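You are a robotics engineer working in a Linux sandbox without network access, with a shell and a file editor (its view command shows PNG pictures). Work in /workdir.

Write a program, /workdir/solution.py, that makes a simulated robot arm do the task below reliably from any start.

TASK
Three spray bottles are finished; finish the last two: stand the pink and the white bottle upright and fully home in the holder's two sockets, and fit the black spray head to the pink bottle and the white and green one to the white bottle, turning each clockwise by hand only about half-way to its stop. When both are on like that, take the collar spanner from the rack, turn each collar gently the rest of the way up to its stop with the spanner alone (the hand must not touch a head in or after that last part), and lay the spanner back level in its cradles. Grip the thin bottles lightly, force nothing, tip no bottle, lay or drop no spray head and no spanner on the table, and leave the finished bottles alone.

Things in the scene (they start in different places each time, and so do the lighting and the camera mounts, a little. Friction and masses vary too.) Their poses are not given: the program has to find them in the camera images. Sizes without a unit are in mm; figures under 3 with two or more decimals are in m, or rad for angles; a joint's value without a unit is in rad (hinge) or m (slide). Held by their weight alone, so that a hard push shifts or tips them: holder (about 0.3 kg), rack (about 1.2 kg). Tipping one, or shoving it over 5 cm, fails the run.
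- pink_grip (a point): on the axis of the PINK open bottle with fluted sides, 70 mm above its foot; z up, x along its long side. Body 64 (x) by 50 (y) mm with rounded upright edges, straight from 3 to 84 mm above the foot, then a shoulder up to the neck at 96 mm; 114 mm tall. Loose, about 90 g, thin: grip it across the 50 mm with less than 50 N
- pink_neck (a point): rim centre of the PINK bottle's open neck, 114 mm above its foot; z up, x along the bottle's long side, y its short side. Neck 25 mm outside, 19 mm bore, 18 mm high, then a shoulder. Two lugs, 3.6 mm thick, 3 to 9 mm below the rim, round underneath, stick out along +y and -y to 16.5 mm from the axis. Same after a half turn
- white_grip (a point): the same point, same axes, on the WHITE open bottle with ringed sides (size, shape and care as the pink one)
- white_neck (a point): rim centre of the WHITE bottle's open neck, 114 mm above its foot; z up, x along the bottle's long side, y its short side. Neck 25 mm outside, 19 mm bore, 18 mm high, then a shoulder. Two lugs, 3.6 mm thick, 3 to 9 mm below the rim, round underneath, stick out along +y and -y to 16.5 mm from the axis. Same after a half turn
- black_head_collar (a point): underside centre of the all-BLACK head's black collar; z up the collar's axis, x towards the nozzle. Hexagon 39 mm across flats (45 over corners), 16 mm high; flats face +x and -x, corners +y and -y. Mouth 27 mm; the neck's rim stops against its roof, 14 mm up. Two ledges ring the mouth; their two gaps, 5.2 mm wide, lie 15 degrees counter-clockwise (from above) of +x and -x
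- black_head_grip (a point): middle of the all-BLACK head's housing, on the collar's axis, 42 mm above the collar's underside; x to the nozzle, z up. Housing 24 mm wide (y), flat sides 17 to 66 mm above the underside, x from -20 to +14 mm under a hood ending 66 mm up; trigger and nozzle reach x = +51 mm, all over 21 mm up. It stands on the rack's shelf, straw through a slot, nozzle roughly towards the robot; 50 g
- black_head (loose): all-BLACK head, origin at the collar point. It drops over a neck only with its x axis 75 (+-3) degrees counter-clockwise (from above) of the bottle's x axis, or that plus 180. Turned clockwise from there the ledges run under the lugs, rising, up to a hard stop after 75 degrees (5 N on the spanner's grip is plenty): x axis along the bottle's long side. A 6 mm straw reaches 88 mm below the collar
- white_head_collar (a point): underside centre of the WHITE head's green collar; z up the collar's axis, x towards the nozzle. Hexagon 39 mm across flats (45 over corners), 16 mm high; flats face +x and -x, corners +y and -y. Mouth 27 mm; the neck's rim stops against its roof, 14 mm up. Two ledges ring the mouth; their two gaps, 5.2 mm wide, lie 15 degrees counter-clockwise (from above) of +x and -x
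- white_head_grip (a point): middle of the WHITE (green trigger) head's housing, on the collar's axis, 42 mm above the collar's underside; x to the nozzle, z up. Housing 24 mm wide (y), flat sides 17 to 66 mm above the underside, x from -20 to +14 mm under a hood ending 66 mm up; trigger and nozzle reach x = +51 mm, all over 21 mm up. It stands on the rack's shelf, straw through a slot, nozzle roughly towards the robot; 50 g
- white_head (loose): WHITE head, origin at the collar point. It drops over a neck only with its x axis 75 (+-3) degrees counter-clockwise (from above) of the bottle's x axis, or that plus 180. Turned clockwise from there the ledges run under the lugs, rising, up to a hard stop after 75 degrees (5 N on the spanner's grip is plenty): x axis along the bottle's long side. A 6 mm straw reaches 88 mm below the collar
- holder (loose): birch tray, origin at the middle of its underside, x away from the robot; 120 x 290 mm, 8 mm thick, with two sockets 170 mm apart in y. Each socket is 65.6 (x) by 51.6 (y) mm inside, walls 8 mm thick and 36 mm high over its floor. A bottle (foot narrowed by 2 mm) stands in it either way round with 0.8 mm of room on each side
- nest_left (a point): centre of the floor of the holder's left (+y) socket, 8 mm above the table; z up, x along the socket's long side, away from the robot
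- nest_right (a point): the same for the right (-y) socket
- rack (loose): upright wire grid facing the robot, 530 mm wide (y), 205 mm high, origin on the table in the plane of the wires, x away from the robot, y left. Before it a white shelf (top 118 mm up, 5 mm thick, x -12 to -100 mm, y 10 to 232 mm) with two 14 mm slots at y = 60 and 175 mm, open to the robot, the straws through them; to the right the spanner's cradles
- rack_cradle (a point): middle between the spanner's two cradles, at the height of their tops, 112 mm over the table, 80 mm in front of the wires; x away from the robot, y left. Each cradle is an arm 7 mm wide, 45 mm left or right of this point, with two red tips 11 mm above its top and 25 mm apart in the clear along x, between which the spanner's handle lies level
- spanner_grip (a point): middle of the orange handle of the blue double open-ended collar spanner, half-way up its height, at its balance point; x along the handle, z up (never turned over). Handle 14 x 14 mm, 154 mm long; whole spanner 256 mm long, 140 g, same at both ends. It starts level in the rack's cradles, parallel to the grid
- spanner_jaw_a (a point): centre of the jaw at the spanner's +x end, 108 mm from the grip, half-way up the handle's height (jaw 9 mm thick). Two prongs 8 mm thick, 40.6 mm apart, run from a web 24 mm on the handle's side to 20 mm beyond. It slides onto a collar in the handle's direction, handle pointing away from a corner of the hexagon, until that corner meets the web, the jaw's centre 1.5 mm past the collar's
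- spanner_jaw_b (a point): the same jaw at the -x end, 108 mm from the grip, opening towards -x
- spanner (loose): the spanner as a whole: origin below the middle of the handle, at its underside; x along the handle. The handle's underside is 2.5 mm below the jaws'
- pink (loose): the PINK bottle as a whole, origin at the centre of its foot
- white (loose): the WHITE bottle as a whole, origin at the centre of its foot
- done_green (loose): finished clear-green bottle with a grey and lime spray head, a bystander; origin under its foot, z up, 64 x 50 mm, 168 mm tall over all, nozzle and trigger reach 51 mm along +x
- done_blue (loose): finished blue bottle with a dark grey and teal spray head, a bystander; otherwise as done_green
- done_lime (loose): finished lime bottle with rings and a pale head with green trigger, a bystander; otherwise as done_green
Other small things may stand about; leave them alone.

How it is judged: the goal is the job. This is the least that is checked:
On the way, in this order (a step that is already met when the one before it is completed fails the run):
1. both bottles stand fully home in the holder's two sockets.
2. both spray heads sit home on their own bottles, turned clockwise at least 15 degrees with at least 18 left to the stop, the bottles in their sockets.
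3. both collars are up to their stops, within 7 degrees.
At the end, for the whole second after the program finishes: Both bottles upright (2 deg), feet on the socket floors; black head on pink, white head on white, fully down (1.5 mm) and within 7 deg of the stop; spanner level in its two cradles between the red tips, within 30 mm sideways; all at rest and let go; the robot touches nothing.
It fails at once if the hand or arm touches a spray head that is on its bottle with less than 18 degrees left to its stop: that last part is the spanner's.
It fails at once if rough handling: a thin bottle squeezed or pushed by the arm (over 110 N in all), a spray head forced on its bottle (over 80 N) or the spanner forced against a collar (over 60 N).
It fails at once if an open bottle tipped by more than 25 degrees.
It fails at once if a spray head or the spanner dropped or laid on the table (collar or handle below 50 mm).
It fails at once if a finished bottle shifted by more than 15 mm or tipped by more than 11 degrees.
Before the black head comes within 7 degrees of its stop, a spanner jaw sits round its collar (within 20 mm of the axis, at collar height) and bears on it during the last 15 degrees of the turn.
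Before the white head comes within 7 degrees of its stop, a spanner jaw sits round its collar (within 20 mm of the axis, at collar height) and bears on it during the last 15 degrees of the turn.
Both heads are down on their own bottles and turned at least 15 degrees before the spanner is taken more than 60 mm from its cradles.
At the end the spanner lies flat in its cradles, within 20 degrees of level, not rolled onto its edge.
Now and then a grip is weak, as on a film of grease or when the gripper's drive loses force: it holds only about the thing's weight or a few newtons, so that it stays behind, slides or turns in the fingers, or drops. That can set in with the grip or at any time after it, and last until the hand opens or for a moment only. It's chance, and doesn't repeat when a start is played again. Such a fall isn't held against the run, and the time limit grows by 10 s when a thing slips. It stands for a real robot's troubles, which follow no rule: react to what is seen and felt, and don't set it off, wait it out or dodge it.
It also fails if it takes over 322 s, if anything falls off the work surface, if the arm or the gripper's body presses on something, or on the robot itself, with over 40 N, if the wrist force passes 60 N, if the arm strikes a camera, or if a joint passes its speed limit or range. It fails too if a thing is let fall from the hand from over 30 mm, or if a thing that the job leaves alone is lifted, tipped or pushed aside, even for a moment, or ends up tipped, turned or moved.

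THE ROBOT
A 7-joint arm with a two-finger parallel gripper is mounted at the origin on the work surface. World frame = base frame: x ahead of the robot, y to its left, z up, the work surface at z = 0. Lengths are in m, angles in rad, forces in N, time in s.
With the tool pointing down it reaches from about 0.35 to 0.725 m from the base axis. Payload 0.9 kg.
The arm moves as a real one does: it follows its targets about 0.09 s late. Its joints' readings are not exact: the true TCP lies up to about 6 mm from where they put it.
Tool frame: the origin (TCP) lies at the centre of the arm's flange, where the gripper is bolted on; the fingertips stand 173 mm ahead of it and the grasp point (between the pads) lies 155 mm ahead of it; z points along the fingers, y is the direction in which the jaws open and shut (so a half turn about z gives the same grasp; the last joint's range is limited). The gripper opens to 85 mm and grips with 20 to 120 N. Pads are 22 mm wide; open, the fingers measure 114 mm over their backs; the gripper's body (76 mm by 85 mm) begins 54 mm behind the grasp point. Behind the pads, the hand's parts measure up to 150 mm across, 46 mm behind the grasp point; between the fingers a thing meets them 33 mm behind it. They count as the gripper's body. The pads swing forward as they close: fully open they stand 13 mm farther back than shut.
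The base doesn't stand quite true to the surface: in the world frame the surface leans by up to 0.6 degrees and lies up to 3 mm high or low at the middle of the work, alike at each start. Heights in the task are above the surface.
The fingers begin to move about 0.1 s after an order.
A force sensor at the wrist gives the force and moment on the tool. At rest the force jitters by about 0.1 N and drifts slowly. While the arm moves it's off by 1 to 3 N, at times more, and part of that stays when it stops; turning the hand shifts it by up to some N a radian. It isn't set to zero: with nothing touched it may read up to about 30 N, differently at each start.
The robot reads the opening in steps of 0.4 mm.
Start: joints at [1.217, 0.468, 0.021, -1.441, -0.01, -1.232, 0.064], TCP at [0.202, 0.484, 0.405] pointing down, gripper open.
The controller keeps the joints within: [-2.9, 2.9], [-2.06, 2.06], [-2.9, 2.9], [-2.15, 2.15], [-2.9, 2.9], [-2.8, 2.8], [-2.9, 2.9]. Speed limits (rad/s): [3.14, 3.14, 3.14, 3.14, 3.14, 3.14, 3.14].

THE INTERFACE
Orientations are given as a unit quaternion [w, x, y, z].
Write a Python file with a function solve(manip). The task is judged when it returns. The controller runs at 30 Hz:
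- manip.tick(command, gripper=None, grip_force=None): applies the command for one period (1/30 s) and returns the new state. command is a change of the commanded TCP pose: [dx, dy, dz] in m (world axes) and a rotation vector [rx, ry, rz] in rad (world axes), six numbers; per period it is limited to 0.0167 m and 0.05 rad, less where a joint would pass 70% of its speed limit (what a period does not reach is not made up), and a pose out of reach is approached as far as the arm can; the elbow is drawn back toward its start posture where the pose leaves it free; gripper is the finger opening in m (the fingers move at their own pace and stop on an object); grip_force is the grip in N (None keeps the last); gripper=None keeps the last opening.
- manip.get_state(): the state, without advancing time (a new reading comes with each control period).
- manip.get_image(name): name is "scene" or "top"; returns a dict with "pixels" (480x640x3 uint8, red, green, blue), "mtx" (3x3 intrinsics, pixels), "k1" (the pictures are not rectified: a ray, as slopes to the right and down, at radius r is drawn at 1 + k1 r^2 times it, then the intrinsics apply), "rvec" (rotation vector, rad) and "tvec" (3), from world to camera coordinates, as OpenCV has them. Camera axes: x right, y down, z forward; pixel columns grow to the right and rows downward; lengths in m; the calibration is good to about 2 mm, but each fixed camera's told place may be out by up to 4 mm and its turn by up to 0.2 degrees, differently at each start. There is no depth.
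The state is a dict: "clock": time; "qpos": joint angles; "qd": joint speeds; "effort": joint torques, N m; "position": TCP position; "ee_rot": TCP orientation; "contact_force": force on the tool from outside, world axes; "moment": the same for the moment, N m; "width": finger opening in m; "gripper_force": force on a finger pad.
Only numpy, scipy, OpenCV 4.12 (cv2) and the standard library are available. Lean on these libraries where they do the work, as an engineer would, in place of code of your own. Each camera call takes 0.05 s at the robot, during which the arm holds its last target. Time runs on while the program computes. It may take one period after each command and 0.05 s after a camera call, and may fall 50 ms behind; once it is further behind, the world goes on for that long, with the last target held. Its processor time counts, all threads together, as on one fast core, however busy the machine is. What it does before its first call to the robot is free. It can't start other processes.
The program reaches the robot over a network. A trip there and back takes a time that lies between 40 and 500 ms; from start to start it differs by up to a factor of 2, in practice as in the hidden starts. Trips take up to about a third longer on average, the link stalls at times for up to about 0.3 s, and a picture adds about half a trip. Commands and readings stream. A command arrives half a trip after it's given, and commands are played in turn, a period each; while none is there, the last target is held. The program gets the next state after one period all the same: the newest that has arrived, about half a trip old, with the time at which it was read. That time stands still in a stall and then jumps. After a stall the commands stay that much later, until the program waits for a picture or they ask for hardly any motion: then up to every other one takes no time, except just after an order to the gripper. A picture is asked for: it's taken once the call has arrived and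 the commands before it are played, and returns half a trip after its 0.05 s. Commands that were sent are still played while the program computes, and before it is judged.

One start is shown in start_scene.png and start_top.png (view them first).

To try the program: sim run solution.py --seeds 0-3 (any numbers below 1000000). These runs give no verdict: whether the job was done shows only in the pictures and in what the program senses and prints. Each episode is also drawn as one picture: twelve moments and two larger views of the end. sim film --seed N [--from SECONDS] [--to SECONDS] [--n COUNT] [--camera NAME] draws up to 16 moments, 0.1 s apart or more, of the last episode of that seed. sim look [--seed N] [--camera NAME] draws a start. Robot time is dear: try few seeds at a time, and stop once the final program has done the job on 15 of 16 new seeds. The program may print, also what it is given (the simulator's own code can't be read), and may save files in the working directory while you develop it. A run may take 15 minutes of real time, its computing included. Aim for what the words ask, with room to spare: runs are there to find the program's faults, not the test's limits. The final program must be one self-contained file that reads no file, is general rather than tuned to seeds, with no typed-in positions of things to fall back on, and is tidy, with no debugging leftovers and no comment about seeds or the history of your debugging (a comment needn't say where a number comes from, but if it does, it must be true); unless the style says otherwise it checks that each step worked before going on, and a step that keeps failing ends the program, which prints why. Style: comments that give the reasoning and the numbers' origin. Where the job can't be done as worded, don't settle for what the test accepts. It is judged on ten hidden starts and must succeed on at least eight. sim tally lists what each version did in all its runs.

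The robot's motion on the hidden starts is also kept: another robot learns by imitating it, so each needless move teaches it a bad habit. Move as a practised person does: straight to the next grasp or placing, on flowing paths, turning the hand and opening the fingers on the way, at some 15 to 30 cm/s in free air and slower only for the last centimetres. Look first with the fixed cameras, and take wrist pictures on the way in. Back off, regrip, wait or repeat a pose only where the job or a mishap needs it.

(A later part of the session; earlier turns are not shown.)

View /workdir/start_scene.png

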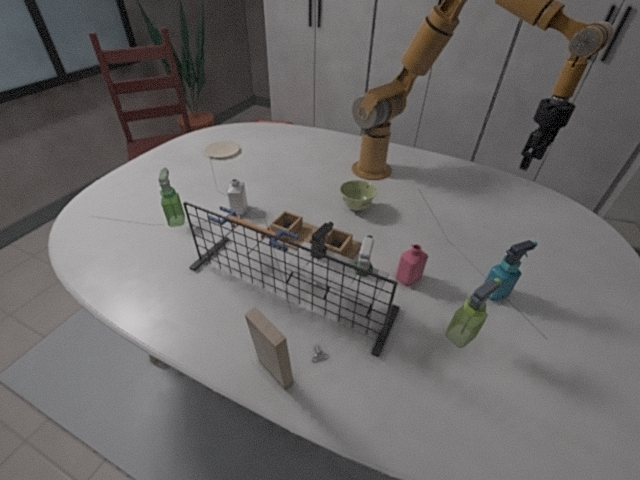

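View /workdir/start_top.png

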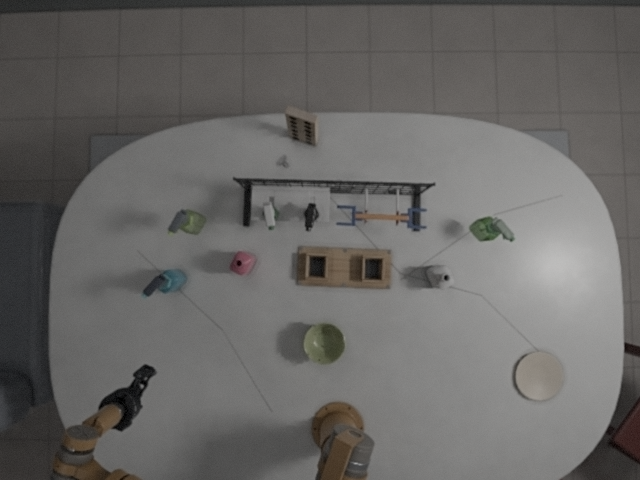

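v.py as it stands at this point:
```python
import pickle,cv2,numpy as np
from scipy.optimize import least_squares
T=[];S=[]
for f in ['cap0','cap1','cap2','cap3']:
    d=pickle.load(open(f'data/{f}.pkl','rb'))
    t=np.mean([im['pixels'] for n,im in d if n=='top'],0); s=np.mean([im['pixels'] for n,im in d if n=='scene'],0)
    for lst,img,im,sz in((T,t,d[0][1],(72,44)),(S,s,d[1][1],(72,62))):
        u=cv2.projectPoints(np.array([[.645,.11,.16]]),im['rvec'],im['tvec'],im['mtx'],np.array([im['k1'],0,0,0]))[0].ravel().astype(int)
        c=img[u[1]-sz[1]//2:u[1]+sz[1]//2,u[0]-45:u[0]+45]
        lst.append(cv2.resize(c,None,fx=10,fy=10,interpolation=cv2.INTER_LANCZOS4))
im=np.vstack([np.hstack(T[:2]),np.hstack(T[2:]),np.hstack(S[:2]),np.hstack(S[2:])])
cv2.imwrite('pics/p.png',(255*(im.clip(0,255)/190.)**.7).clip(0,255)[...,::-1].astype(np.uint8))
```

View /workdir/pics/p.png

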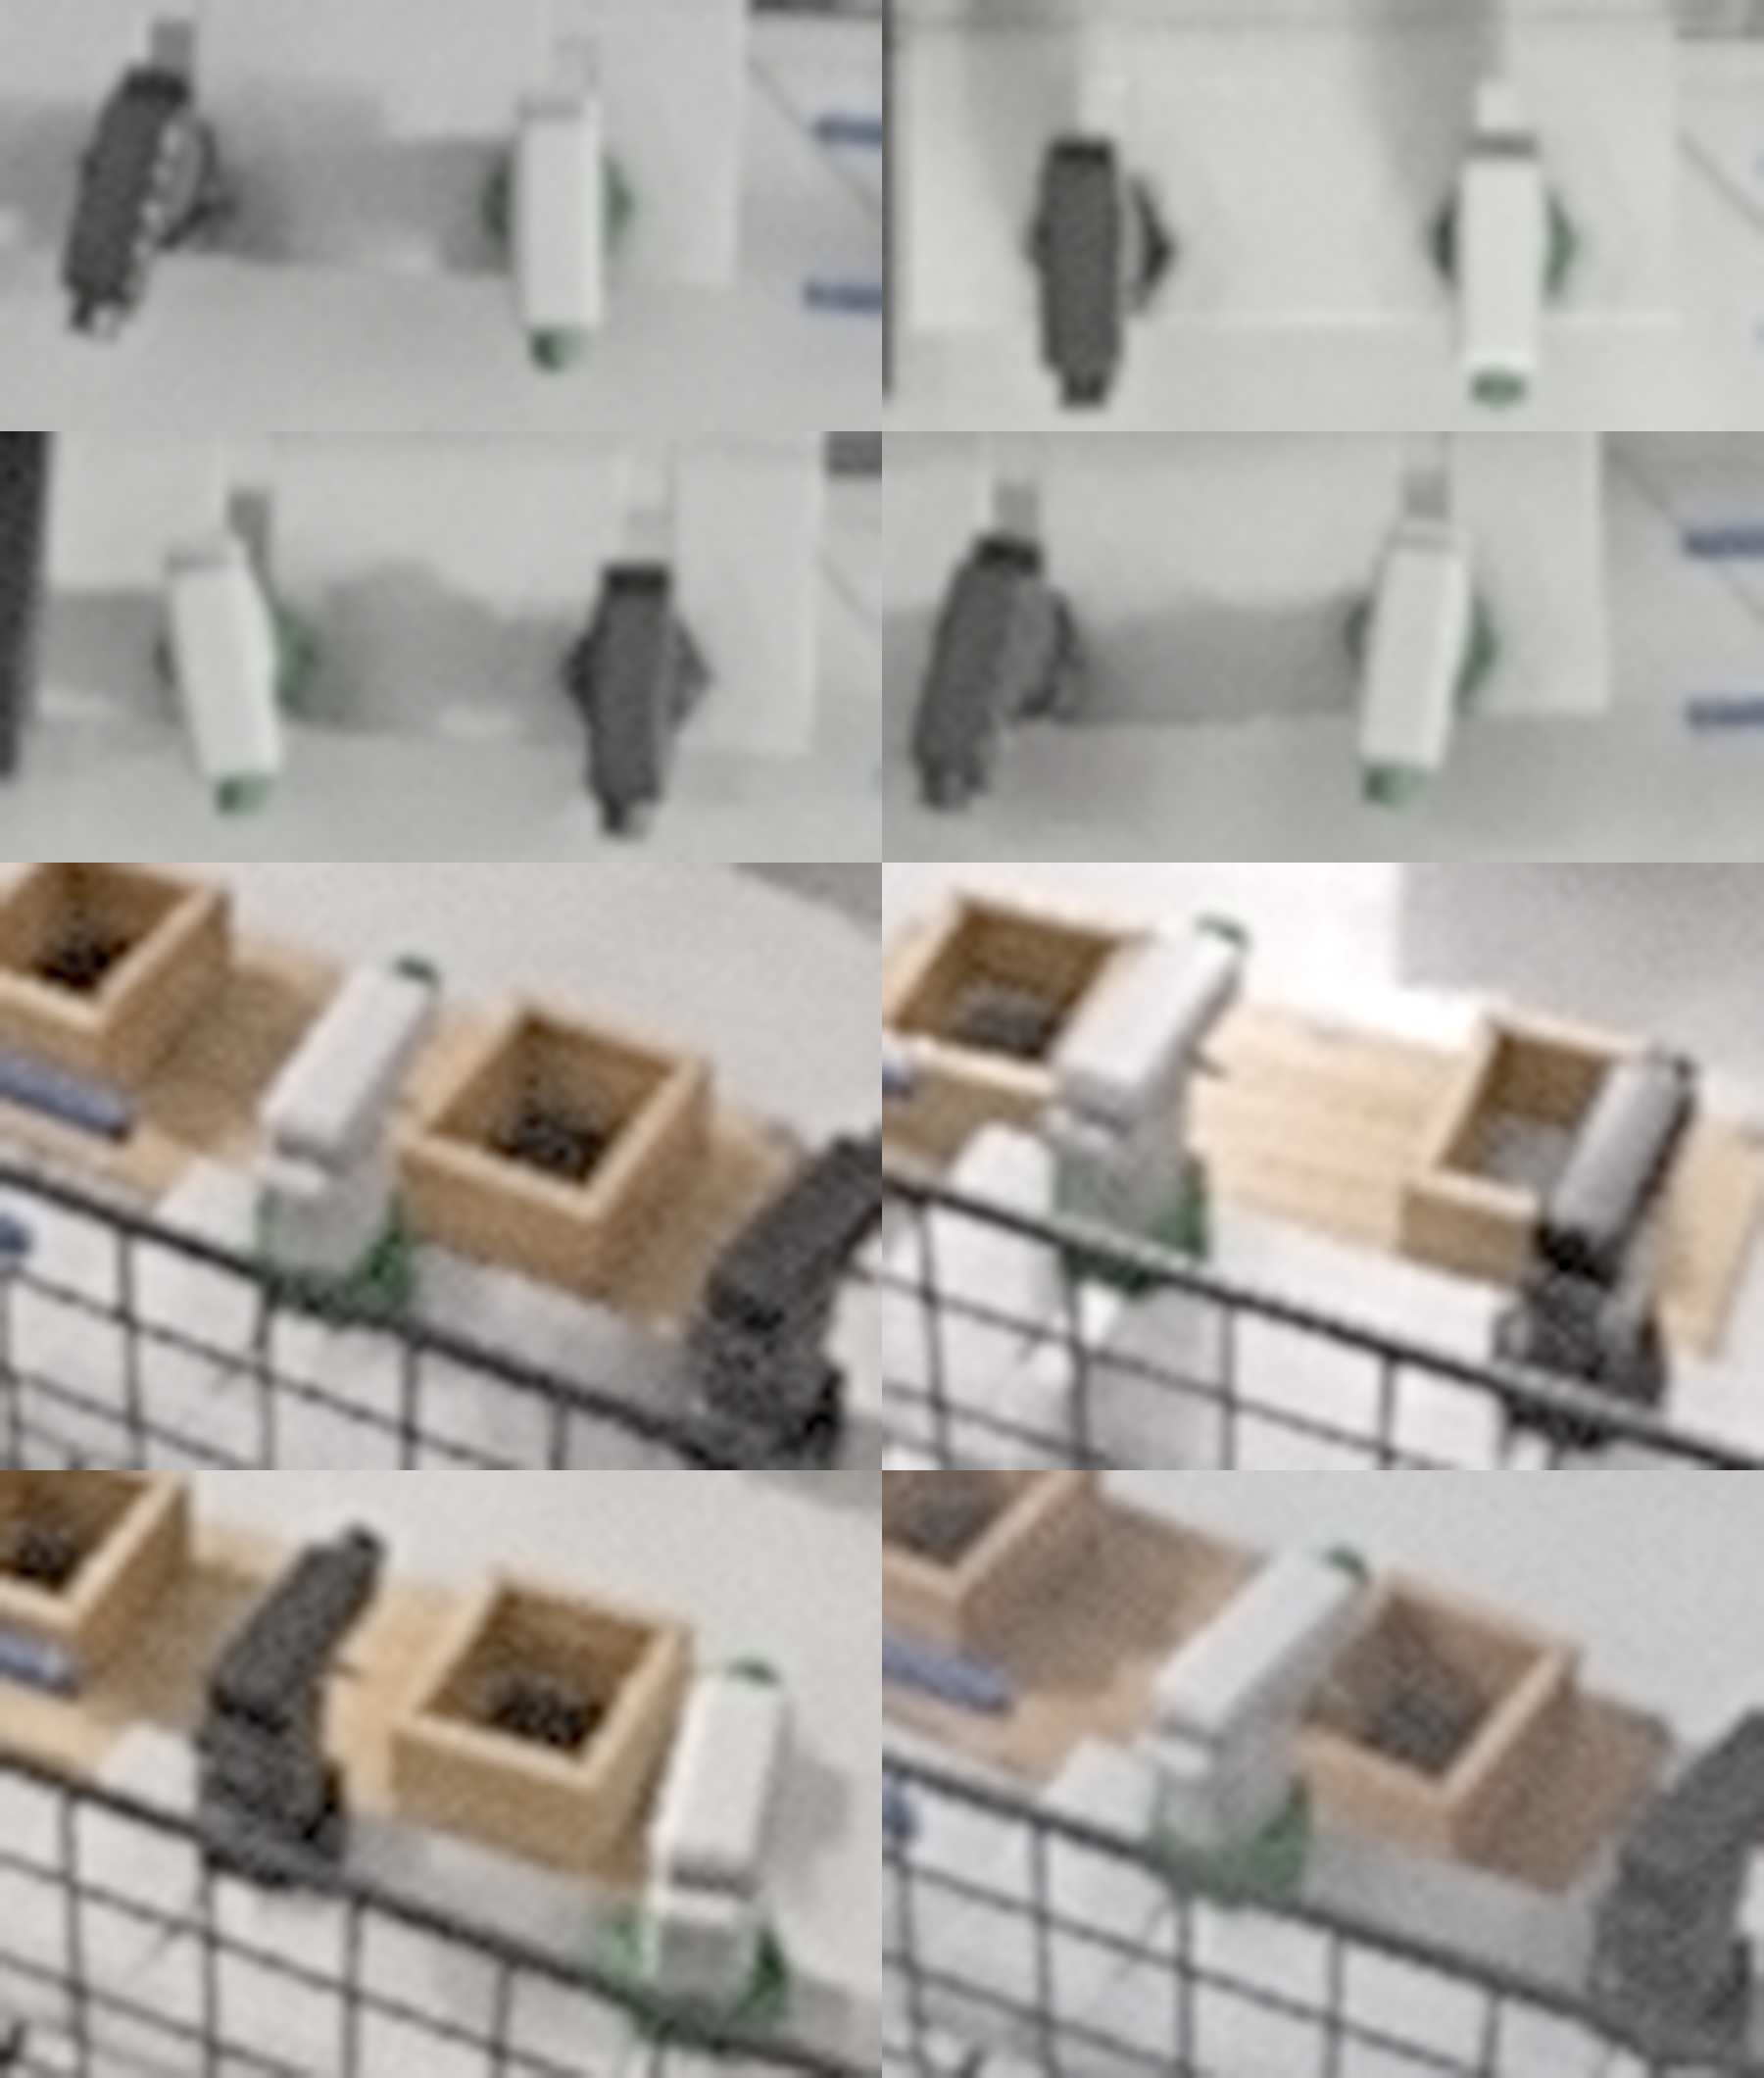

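```bash
cd /workdir; mkdir -p src; cat > src/a_head.py <<'E'
"""Finish two spray bottles: seat them in the holder, fit their heads, tighten them with the spanner."""
from functools import lru_cache

import cv2
import numpy as np
from scipy.interpolate import PchipInterpolator
from scipy.spatial import ConvexHull
from scipy.spatial.transform import Rotation

cv2.setNumThreads(1)
MM = 1e-3
DEG = np.pi / 180
UP = np.array([0.0, 0.0, 1.0])


class Failure(Exception):
    """A step could not be made to work; the text says why."""


# ---------------------------------------------------------------- frames

def frame(position=(0, 0, 0), turn=(0, 0, 0)):
    """4x4 pose from a position and a rotation vector."""
    pose = np.eye(4)
    pose[:3, :3] = cv2.Rodrigues(np.array(turn, float))[0]
    pose[:3, 3] = position
    return pose


def apply(pose, points):
    return np.asarray(points) @ pose[:3, :3].T + pose[:3, 3]


def yaw_of(pose):
    return np.arctan2(pose[1, 0], pose[0, 0])


def heading(yaw):
    return np.array([np.cos(yaw), np.sin(yaw), 0.0])


def wrap(angle, period=2 * np.pi):
    return (angle + period / 2) % period - period / 2


# The arm's chain, fitted to its own joint and TCP readings: each joint's axis and the link after it.
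SHOULDER_HEIGHT = 0.2548
CHAIN = [((0, 0, 1), (0, 0, 0)), ((0, 1, 0), (0, 0.0707, 0.4408)), ((0, 0, 1), (0, 0, 0)),
         ((0, -1, 0), (0, -0.0562, 0.3432)), ((0, 0, 1), (0, 0, 0)),
         ((0, -1, 0), (0, -0.0436, 0.129)), ((0, 0, 1), (0, 0, 0))]


def link_frames(q):
    """Pose at the far end of each link; the last one is the flange."""
    pose, poses = frame((0, 0, SHOULDER_HEIGHT)), []
    for angle, (axis, link) in zip(q, CHAIN):
        pose = pose @ frame(turn=np.multiply(axis, angle))
        pose[:3, 3] += pose[:3, :3] @ link
        poses.append(pose)
    return poses


E
cat > src/b_fit.py <<'E'
# ---------------------------------------------------------------- fitting a shape to a picture

FINE = 5          # shapes are drawn on a grid this much finer than the pixels
BLUR = {"top": 0.75, "scene": 0.55}     # the lenses' blur in pixels, measured on edges in the pictures


class Shape:
    """Convex solids given as (points in mm, paint).

    Faces of one paint that look the same way share a colour; a paint that starts with "=" has one
    colour all round. The colours themselves are never assumed, as the lighting changes."""

    def __init__(self, *solids):
        points, self.faces, planes, keys = [], [], [], []
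        for corners, paint in solids:
            corners = np.asarray(corners, float)
            hull = ConvexHull(corners)
            _, first, group = np.unique(hull.equations.round(4), axis=0, return_index=True, return_inverse=True)
            for k, plane in enumerate(hull.equations[first]):
                self.faces.append(np.unique(hull.simplices[group.ravel() == k]) + len(points))
                planes.append(plane * [1, 1, 1, MM])
                keys.append(paint if paint[0] == "=" else paint + str(np.rint(1.3 * plane[:3]).astype(int)))
            points.extend(corners * MM)
        self.points, self.planes = np.array(points), np.array(planes)
        self.paints, self.labels = np.unique(keys, return_inverse=True)
        self.centre = (self.points.min(0) + self.points.max(0)) / 2


class Picture:
    def __init__(self, name, image):
        self.name, self.mtx, self.k1 = name, image["mtx"], image["k1"]
        self.pixels = image["pixels"].astype(np.float32)
        self.told = frame(np.ravel(image["tvec"]), np.ravel(image["rvec"]))     # world to camera

    def project(self, points):
        """Pixels of points in camera coordinates."""
        slopes = points[..., :2] / points[..., 2:]
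        slopes = slopes * (1 + self.k1 * (slopes ** 2).sum(-1, keepdims=True))
        return slopes * np.diag(self.mtx)[:2] + self.mtx[:2, 2]

    def slopes(self, pixel):
        drawn = (np.asarray(pixel) - self.mtx[:2, 2]) / np.diag(self.mtx)[:2]
        return drawn / (1 + self.k1 * (drawn ** 2).sum(-1, keepdims=True))

    def on_level(self, pixel, height):
        """World point at the given height that is drawn at this pixel."""
        camera = np.linalg.inv(self.told)
        ray = camera[:3, :3] @ [*self.slopes(pixel), 1]
        return camera[:3, 3] + ray * (height - camera[2, 3]) / ray[2]


def draw(picture, shape, pose, corner, size, fine=FINE):
    """Z-buffer a shape (pose: shape to camera) into a window. Returns labels (0: nothing) and 1/depth."""
    width, height = size * fine
    labels, nearness = np.zeros((height, width), np.uint8), np.zeros((height, width), np.float32)
    spots = (picture.project(apply(pose, shape.points)) - corner + 0.5) * fine - 0.5
    low, high = picture.slopes([corner - 0.5, corner + size - 0.5])
    right = np.linspace(low[0], high[0], width, dtype=np.float32)
    down = np.linspace(low[1], high[1], height, dtype=np.float32)[:, None]
    normals = shape.planes[:, :3] @ pose[:3, :3].T
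    offsets = normals @ pose[:3, 3] - shape.planes[:, 3]
    for k in np.flatnonzero(offsets < -1e-3):           # the faces turned towards the camera
        outline = cv2.convexHull(np.rint(spots[shape.faces[k]] * 16).astype(np.int32))
        x, y, w, h = cv2.boundingRect(outline >> 4)
        x0, y0, x1, y1 = max(x, 0), max(y, 0), min(x + w + 1, width), min(y + h + 1, height)
        if x0 >= x1 or y0 >= y1:
            continue
        inside = np.zeros((y1 - y0, x1 - x0), np.uint8)
        cv2.fillConvexPoly(inside, outline - np.int32([16 * x0, 16 * y0]), 1, shift=4)
        a, b, c = (normals[k] / offsets[k]).tolist()
        near = np.minimum(a * right[x0:x1] + (b * down[y0:y1] + c), 1 / float(
            (shape.points[shape.faces[k]] @ pose[2, :3]).min() + pose[2, 3]))
        front = inside.view(bool) & (near > nearness[y0:y1, x0:x1])
        np.copyto(nearness[y0:y1, x0:x1], near, where=front)
        labels[y0:y1, x0:x1][front] = shape.labels[k] + 1
    return labels, nearness


def coverage(picture, shape, pose, corner, size):
    """Share of each pixel that each label covers, blurred as the lens blurs."""
    labels, count = draw(picture, shape, pose, corner, size)[0], len(shape.paints) + 1
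    rows, columns = np.arange(size[1] * FINE) // FINE, np.arange(size[0] * FINE) // FINE
    bins = ((rows[:, None] * size[0] + columns) * count + labels).ravel()
    shares = np.bincount(bins, minlength=size.prod() * count).reshape(size[1], size[0], count)
    return cv2.GaussianBlur(shares.astype(np.float32) / FINE ** 2, (5, 5), BLUR[picture.name])


def edge_field(image, soft):
    """Edge strength (saturating above `soft`) and doubled direction: blind to which side is the darker."""
    gx, gy = (cv2.Sobel(image, cv2.CV_32F, *d, scale=1 / 8) for d in ((1, 0), (0, 1)))
    xx, yy, xy = (gx * gx).sum(2), (gy * gy).sum(2), (gx * gy).sum(2)
    strength = np.sqrt(xx + yy) + 1e-6
    return np.dstack([xx - yy, 2 * xy]) / (strength * (strength + soft))[..., None]


def window(picture, corner, size):
    rows = np.clip(corner[1] + np.arange(size[1]), 0, picture.pixels.shape[0] - 1)
    columns = np.clip(corner[0] + np.arange(size[0]), 0, picture.pixels.shape[1] - 1)
    return picture.pixels[np.ix_(rows, columns)]


class Match:
    """Where a shape really is in a picture, starting from the pose (shape to camera) where it is expected.

    The shape may shift by `reach` pixels and, if an axis is given, turn about it, starting from the best
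    of `turns`. Results: `pixel` of the shape's centre, `turn`, their covariance `cov`, and `quality`, the
    share of the picture's local contrast that the shape explains. `screens` are (shape, pose) pairs that
    may stand in the way."""

    def __init__(self, picture, shape, pose, reach=4, axis=None, turns=(0.0,), screens=()):
        self.picture, self.shape, self.pose, self.axis = picture, shape, pose, axis
        spots = np.vstack([picture.project(apply(self.turned(t), shape.points)) for t in turns])
        self.corner = np.floor(spots.min(0)).astype(int) - 4
        self.size = np.ceil(spots.max(0)).astype(int) + 5 - self.corner
        depth = apply(pose, shape.centre)[2]
        hidden = np.zeros(self.size[::-1], np.uint8)
        for screen, screen_pose in screens:
            hidden |= draw(picture, screen, screen_pose, self.corner, self.size, 1)[1] > 1 / (depth + 0.02)
        self.clear = cv2.dilate(hidden, np.ones((3, 3), np.uint8)) == 0
        step, self.turn = self.search(reach, turns)
        self.seen = window(picture, self.corner + step, self.size)
        shift = self.refine()
        self.pixel = picture.project(apply(pose, shape.centre)) + step + shift

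    def turned(self, angle):
        if self.axis is None:
            return self.pose
        return self.pose @ frame(self.shape.centre, np.multiply(self.axis, angle)) @ frame(-self.shape.centre)

    def cover(self, shift, angle):
        return coverage(self.picture, self.shape, self.turned(angle), self.corner - shift, self.size)

    def search(self, reach, turns):
        """Whole-pixel shift and coarse turn at which the shape's edges agree best with the picture's."""
        field = edge_field(window(self.picture, self.corner - reach, self.size + 2 * reach), 12.0)
        best = -np.inf, None, None
        for angle in turns:
            shares = self.cover(0, angle)
            shares[..., 0] *= 2         # the outline counts for more than the creases
            template = edge_field(shares, 0.5) * self.clear[..., None]
            score = cv2.matchTemplate(field, template, cv2.TM_CCORR) / (np.linalg.norm(template) + 1e-6)
            _, top, _, spot = cv2.minMaxLoc(score)
            if top > best[0]:
                best = top, np.array(spot) - reach, angle
        return best[1:]

    def refine(self):
        """Gauss-Newton on shift and turn, with face colours and a smooth background solved alongside."""
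        shift = np.zeros(2)
        shares = self.cover(shift, self.turn)
        body = (shares[..., 0] < 0.5).astype(np.uint8)
        disc = cv2.getStructuringElement(cv2.MORPH_ELLIPSE, (5, 5))
        edges = (shares.max(2) < 0.85).astype(np.uint8)
        use = (cv2.dilate(edges, disc) > 0) & self.clear
        unknowns = 2 if self.axis is None else 3
        self.quality, self.cov, self.colours = 0.0, np.eye(unknowns) * 1e3, {}
        if use.sum() < 40:
            return shift
        spots = np.argwhere(use)
        knots = (np.unique(np.argwhere(use & (body == 0)) // 6, axis=0) * 6 + 2.5).reshape(-1, 2)
        smooth = np.exp(-((spots[:, None] - knots) ** 2).sum(2) / 32.0)
        smooth /= smooth.sum(1, keepdims=True) + 1e-9
        seen, weight = self.seen[use], np.ones(len(spots))
        mean = seen.mean(0)
        if self.axis is not None:
            nudge = 1.5 * MM / np.linalg.norm(self.shape.points - self.shape.centre, axis=1).mean()
            by_turn = (self.cover(shift, self.turn + nudge) - self.cover(shift, self.turn - nudge))[use] / (2 * nudge)
        for _ in range(5):
            basis = np.hstack([shares[use][:, 1:], shares[use][:, :1] * smooth])
            for _ in range(2):
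                solver = np.linalg.solve((basis.T * weight) @ basis + 0.02 * np.eye(basis.shape[1]), basis.T * weight)
                colours = solver @ (seen - mean)
                residual = seen - mean - basis @ colours
                misfit = (residual ** 2).sum(1)
                weight = 1 / (1 + misfit / (4 * np.median(misfit) + 100))
            faces, ground = colours[:shares.shape[2] - 1], smooth @ colours[shares.shape[2] - 1:]
            slopes = [-cv2.Sobel(shares, cv2.CV_32F, *d, ksize=1, scale=0.58)[use] for d in ((1, 0), (0, 1))]
            slopes += [] if self.axis is None else [by_turn]
            changes = [s[:, 1:] @ faces + s[:, :1] * ground for s in slopes]
            jacobian = np.array([c - basis @ (solver @ c) for c in changes]).reshape(unknowns, -1)
            weighted = jacobian * np.repeat(weight, 3)
            inverse = np.linalg.inv(weighted @ jacobian.T + 1e-3 * np.eye(unknowns))
            step = inverse @ (weighted @ residual.ravel())
            step /= max(1.0, np.abs(step[:2]).max(), np.abs(step[2:]).sum() / (6 * DEG))
            shift += step[:2]
            self.turn += step[2:].sum()
            if np.abs(step[:2]).max() < 0.1 and np.abs(step[2:]).sum() < 0.5 * DEG:
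                break
            shares = self.cover(shift, self.turn)
        self.cov = inverse * (weight @ misfit) / weight.sum()
        local = (self.seen - cv2.GaussianBlur(self.seen, (0, 0), 3.0))[use]
        self.quality = 1 - np.sqrt(misfit).mean() / np.linalg.norm(local, axis=1).mean()
        self.misfit = np.log(misfit + 100).mean()
        self.synth = np.zeros_like(self.seen); self.synth[use] = seen - residual
        return shift


E
cat > src/c_shapes.py <<'E'
# ---------------------------------------------------------------- shapes (mm)
# Sizes come from the task sheet; those it leaves open were fitted to camera pictures.
D = dict(br=10., bsh=84., bn=96., bnr=13.,
  hx0=-27., hx1=-21., hx2=40., hz0=50., hz1=59., hy=12.5, hyt=10., nz=57., nr=7.5, hz2=50., tx0=18., tx1=40., ty=6., tx2=30., hxf=38.,
  gr=37.5, gz0=2., gz1=48., gx2=31., gy2=40., gz2=56., gx3=20., gy3=42., gz3=70., gx4=15., gy4=20., gz4=90.,
  kx=8., kr=6., cx=13., cr=6., sx=19., sr=5.5, fx=12., fr=6., py=7.5, pz=44.5, pt=7.5, px=11., ky=31.5, kz=-3.8, ft=14., fz=14., ly=37., lz=44., ay=13.2, az=71.7, by=30.6, bz=65.7,
  sw=32., sl=77., sh=11.)


def box(x, y, z):
    return [(a, b, c) for a in x for b in y for c in z]


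def ring(radius, z, count=12, centre=(0, 0), start=0.0):
    return [(centre[0] + radius * np.cos(a), centre[1] + radius * np.sin(a), z)
            for a in start + np.arange(count) * 2 * np.pi / count]


def rounded(half_x, half_y, radius, z):
    return [(sx * (half_x - radius + radius * np.cos(a)), sy * (half_y - radius + radius * np.sin(a)), z)
            for sx in (-1, 1) for sy in (-1, 1) for a in np.arange(4) * 30 * DEG]


def bottle_solids():
    r = D['br']
    return [(rounded(30, 23, r - 2, 0) + rounded(32, 25, r, 3) + rounded(32, 25, r, D['bsh']), "body"),
            (rounded(32, 25, r, D['bsh']) + ring(D['bnr'], D['bn']), "shoulder"),
            (ring(12.5, 94) + ring(12.5, 114), "neck"), (ring(9.5, 110) + ring(9.5, 114.5), "=bore")]


def head_solids():
    d = D
    hood = (box((d['hx0'],), (-d['hy'], d['hy']), (d['hz0'], d['hz1'])) + box((d['hx2'],), (-d['hy'], d['hy']), (d['hz2'], 63))
            + box((d['hx1'], d['hxf']), (-d['hyt'], d['hyt']), (66,)))
    nozzle = [(x, y, d['nz'] + z) for x in (36, 51) for y, z, _ in ring(d['nr'], 0, 8, start=22.5 * DEG)]
    trigger = box((d['tx0'], d['tx2']), (-d['ty'], d['ty']), (50,)) + box((d['tx1'] - 4, d['tx1']), (-d['ty'], d['ty']), (22,))
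    return [(ring(22.5, 0, 6, start=30 * DEG) + ring(22.5, 16, 6, start=30 * DEG), "collar"),
            (box((-20, 14), (-12, 12), (16, 60)), "housing"), (hood, "hood"), (nozzle, "=nozzle"), (trigger, "=trigger")]


def holder_solids():
    solids = [(box((-60, 60), (-145, 145), (0, 8)), "tray")]
    for y in (-85, 85):
        solids.append((box((-32.8, 32.8), (y - 25.8, y + 25.8), (7, 8.5)), "=floor"))
        for s in (-1, 1):
            solids.append((box((s * 32.8, s * 40.8), (y - 33.8, y + 33.8), (8, 44)), f"wall{s}"))
            solids.append((box((-40.8, 40.8), (y + s * 25.8, y + s * 33.8), (8, 44)), f"wall{s}"))
    return solids


def spanner_solids():
    solids = [(box((-77, 77), (-7, 7), (0, 14)), "handle")]
    for s in (-1, 1):
        solids.append((box((s * (108 - D['sw']), s * 84), (-28.3, 28.3), (2.5, 11.5)), "jaw"))
        solids.append((box((s * 60, s * 80), (-D['sh'], D['sh']), (2.5, 11.5)), "jaw"))
        solids += [(box((s * 84, s * 128), (t * 20.3, t * 28.3), (2.5, 11.5)), "jaw") for t in (-1, 1)]
    return solids


@lru_cache(None)
def hand_shape(opening):
    """The gripper in the tool frame at an opening in mm. Each finger is a parallelogram linkage."""
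    d = D
    length = np.hypot(d['ly'], d['lz'])
    out = opening / 2 + d['py'] - d['ay']
    link = np.array([out, np.sqrt(length ** 2 - out ** 2)])
    swing = np.arctan2(link[1], link[0]) - np.arctan2(d['lz'], d['ly'])
    inner, outer = np.array([d['ay'], d['az']]), np.array([d['by'], d['bz']])
    knuckle = outer + frame(turn=swing * UP)[:2, :2] @ (d['ky'], d['kz'])
    pad, wrist = opening / 2, inner[1] + link[1]
    solids = [(ring(d['gr'], d['gz0'], 16) + ring(d['gr'], d['gz1'], 16), "base"),
              (ring(d['gr'], d['gz1'], 16) + rounded(d['gx2'], d['gy2'], 15, d['gz2']) + rounded(d['gx3'], d['gy3'], 5, d['gz3']), "=body"),
              (box((-d['gx3'], d['gx3']), (-30, 30), (d['gz3'] - 5,)) + box((-d['gx4'], d['gx4']), (-d['gy4'], d['gy4']), (d['gz4'],)), "=body")]
    for s in (-1, 1):
        def bar(half_x, radius, *pins):
            return [(x, s * y, z) for x in (-half_x, half_x) for pin in pins for y, z, _ in ring(radius, 0, 6, pin)], "=finger"
        solids += [bar(d['kx'], d['kr'], outer, knuckle), bar(d['cx'], d['cr'], knuckle, outer + link),
                   bar(d['sx'], d['sr'], inner, inner + link), bar(d['fx'], d['fr'], inner + link, outer + link),
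                   (box((-d['px'], d['px']), (s * pad, s * (pad + d['pt'])), (wrist + d['pz'],))
                    + box((-d['px'], d['px']), (s * pad, s * (pad + d['ft'])), (wrist + 5, wrist + d['fz'])), "pad")]
    return Shape(*solids)


def rod(start, end, radius):
    """Rough cylinder between two points."""
    start, end = np.array(start, float), np.array(end, float)
    across = np.linalg.svd((end - start)[None])[2][1:]
    return [p + np.array(c[:2]) @ across for p in (start, end) for c in ring(radius, 0, 8)], "=arm"


BOTTLE, HEAD, HOLDER, SPANNER = (Shape(*make()) for make in (bottle_solids, head_solids, holder_solids, spanner_solids))
# The forearm and wrist, drawn generously, in the frame of the link before the wrist's bend; and the last link.
FOREARM = Shape(rod((0, 0, -340), (0, 0, -90), 42), rod((0, 0, -100), (0, 0, 0), 24), rod((0, -62, 0), (0, 88, 0), 42))
LAST_LINK = Shape(rod((0, 0, -140), (0, 0, -2), 26))


E
cat > t1.py <<'E'
import pickle,time,glob
for f in ('a_head','b_fit','c_shapes'): exec(open(f'src/{f}.py').read())
np.set_printoptions(precision=3,suppress=True,linewidth=170)
def tile(m,z=6,W=None):
    a=np.hstack([m.seen,m.synth,np.where(m.synth>0,128+2*(m.seen-m.synth),0)])
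    return cv2.resize((255*(a.clip(0,255)/220)**.7).clip(0,255).astype(np.uint8),None,fx=z,fy=z,interpolation=cv2.INTER_NEAREST)
def sheet(T,fn,W=1900):
    out=np.zeros((6000,W,3),np.uint8);x=y=h=0
    for t in T:
        t=t[:,:W]
        if x+t.shape[1]>W: x=0;y+=h+4;h=0
        out[y:y+t.shape[0],x:x+t.shape[1]]=t;x+=t.shape[1]+4;h=max(h,t.shape[0])
    cv2.imwrite(fn,out[:y+h,:,::-1])
if __name__=='__main__':
  for k in range(3):
    shots,log=pickle.load(open(f'data/h{k}.pkl','rb'));T=[]
    for a in shots:
        s=a['state'];L=link_frames(s['qpos']);r=[]
        for n in('top','scene'):
            p=Picture(n,a[n]);sh=hand_shape(round(s['width']*1e3))
            t=time.time();m=Match(p,sh,p.told@L[-1],reach=6,screens=[(FOREARM,p.told@L[4]),(LAST_LINK,p.told@L[-1])]);t=time.time()-t
            r+=[*(m.pixel-p.project(apply(p.told@L[-1],sh.centre))),*np.sqrt(np.diag(m.cov)),m.quality,t]
            if m.quality:T.append(tile(m,3))
        print(np.array(r))
    print(L[-1][:3,3]-s['position'],yaw_of(L[-1])/DEG)
    if k==0:sheet(T,'pics/p.png')
E
OMP_NUM_THREADS=1 python3 t1.py
```

View /workdir/pics/p.png

```text
[-2.072  1.065  0.048  0.042  0.177  0.021  2.176 -3.159  0.049  0.056  0.13   0.028]
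[-2.963  0.821  0.06   0.046  0.271  0.017  1.717 -1.913  0.024  0.03   0.347  0.055]
[-1.949  0.524  0.054  0.044  0.258  0.019  1.941 -1.912  0.026  0.032  0.356  0.026]
[-1.951  0.082  0.04   0.035  0.597  0.009  0.901 -0.995  0.026  0.039  0.298  0.021]
[-1.726  0.441  0.034  0.041  0.644  0.016  1.177 -1.142  0.032  0.047  0.116  0.022]
[-0.729  0.327  0.052  0.048  0.82   0.016  0.03  -1.088  0.03   0.039  0.274  0.014]
[-5.    -6.    31.623 31.623  0.     0.008 -0.059 -1.024  0.026  0.039  0.281  0.018]
[-0.564 -1.632  0.119  0.115  0.197  0.024 -1.031 -1.016  0.026  0.037  0.315  0.017]
[-1.377 -0.059  0.076  0.108  0.442  0.016 -0.91  -1.935  0.023  0.034  0.333  0.023]
[ 1.379 -9.258  0.478  0.302  0.857  0.028 -0.057 -2.016  0.026  0.045  0.196  0.019]
[-3.895 -1.564  0.057  0.071  0.545  0.02   1.11  -1.84   0.021  0.034  0.263  0.055]
[-1.807  1.045  0.036  0.042  0.493  0.017  0.499 -2.08   0.041  0.061  0.022  0.031]
[-0.  0. -0.] -60.020604939378735
[-0.532  2.953  0.038  0.035  0.191  0.045  2.035 -3.034  0.048  0.063  0.201  0.016]
[-1.842  1.745  0.064  0.046  0.263  0.017  1.792 -1.783  0.021  0.028  0.406  0.043]
[-1.261  1.361  0.066  0.047  0.28   0.021  1.982 -1.002  0.025  0.032  0.389  0.021]
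[-1.137  0.714  0.052  0.051  0.521  0.012  0.881 -0.613  0.022  0.034  0.36   0.038]
[-0.549  0.723  0.061  0.066  0.515  0.017  0.983 -0.931  0.03   0.043  0.177  0.014]
[-0.055  0.457  0.097  0.08   0.539  0.015  0.168 -0.566  0.026  0.033  0.31   0.037]
[-2.    -1.    31.623 31.623  0.     0.008 -0.083 -0.178  0.021  0.032  0.394  0.028]
[ 0.564 -1.634  0.098  0.094  0.319  0.017 -1.039 -0.81   0.024  0.034  0.395  0.025]
[ 0.449  0.634  0.061  0.058  0.684  0.018 -0.096 -0.03   0.023  0.034  0.382  0.02 ]
[ 3.884 -5.399  0.281  0.164  0.769  0.025 -0.039 -1.097  0.031  0.04   0.208  0.019]
[-2.442  0.263  0.044  0.049  0.486  0.025  1.214 -1.118  0.021  0.033  0.333  0.043]
[-0.812  1.751  0.037  0.032  0.503  0.017  0.836 -1.292  0.035  0.06   0.206  0.021]
[-0.  0. -0.] -60.01774082044323
[-1.68   1.547  0.045  0.04   0.175  0.043  2.083 -4.073  0.044  0.056  0.181  0.016]
[-1.992  1.06   0.059  0.043  0.271  0.011  2.035 -2.815  0.023  0.03   0.366  0.038]
[-6.537  1.105  0.076  0.048  0.509  0.023  2.017 -1.976  0.026  0.035  0.364  0.023]
[-1.894  0.829  0.07   0.06   0.432  0.025  1.22  -1.861  0.022  0.038  0.362  0.031]
[-1.322  0.861  0.049  0.057  0.494  0.014  1.541 -1.982  0.026  0.037  0.225  0.029]
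[-0.384  1.058  0.054  0.064  0.823  0.012  0.49  -1.779  0.022  0.03   0.348  0.026]
[-2.     0.    31.623 31.623  0.     0.007  0.341 -1.783  0.02   0.032  0.399  0.032]
[-0.592 -0.246  0.122  0.09   0.01   0.015 -0.09  -1.066  0.024  0.036  0.383  0.015]
[-0.173  1.257  0.073  0.072  0.674  0.017  0.041 -1.978  0.02   0.033  0.438  0.019]
[-0.127 -3.847  0.658  0.483  0.662  0.012  0.162 -2.837  0.025  0.045  0.266  0.028]
[-2.305  0.524  0.04   0.052  0.478  0.019  1.881 -2.795  0.02   0.033  0.332  0.04 ]
[-1.77   1.51   0.04   0.038  0.501  0.019  1.033 -3.116  0.041  0.068  0.123  0.018]
[-0.  0. -0.] -60.03501545889445
```

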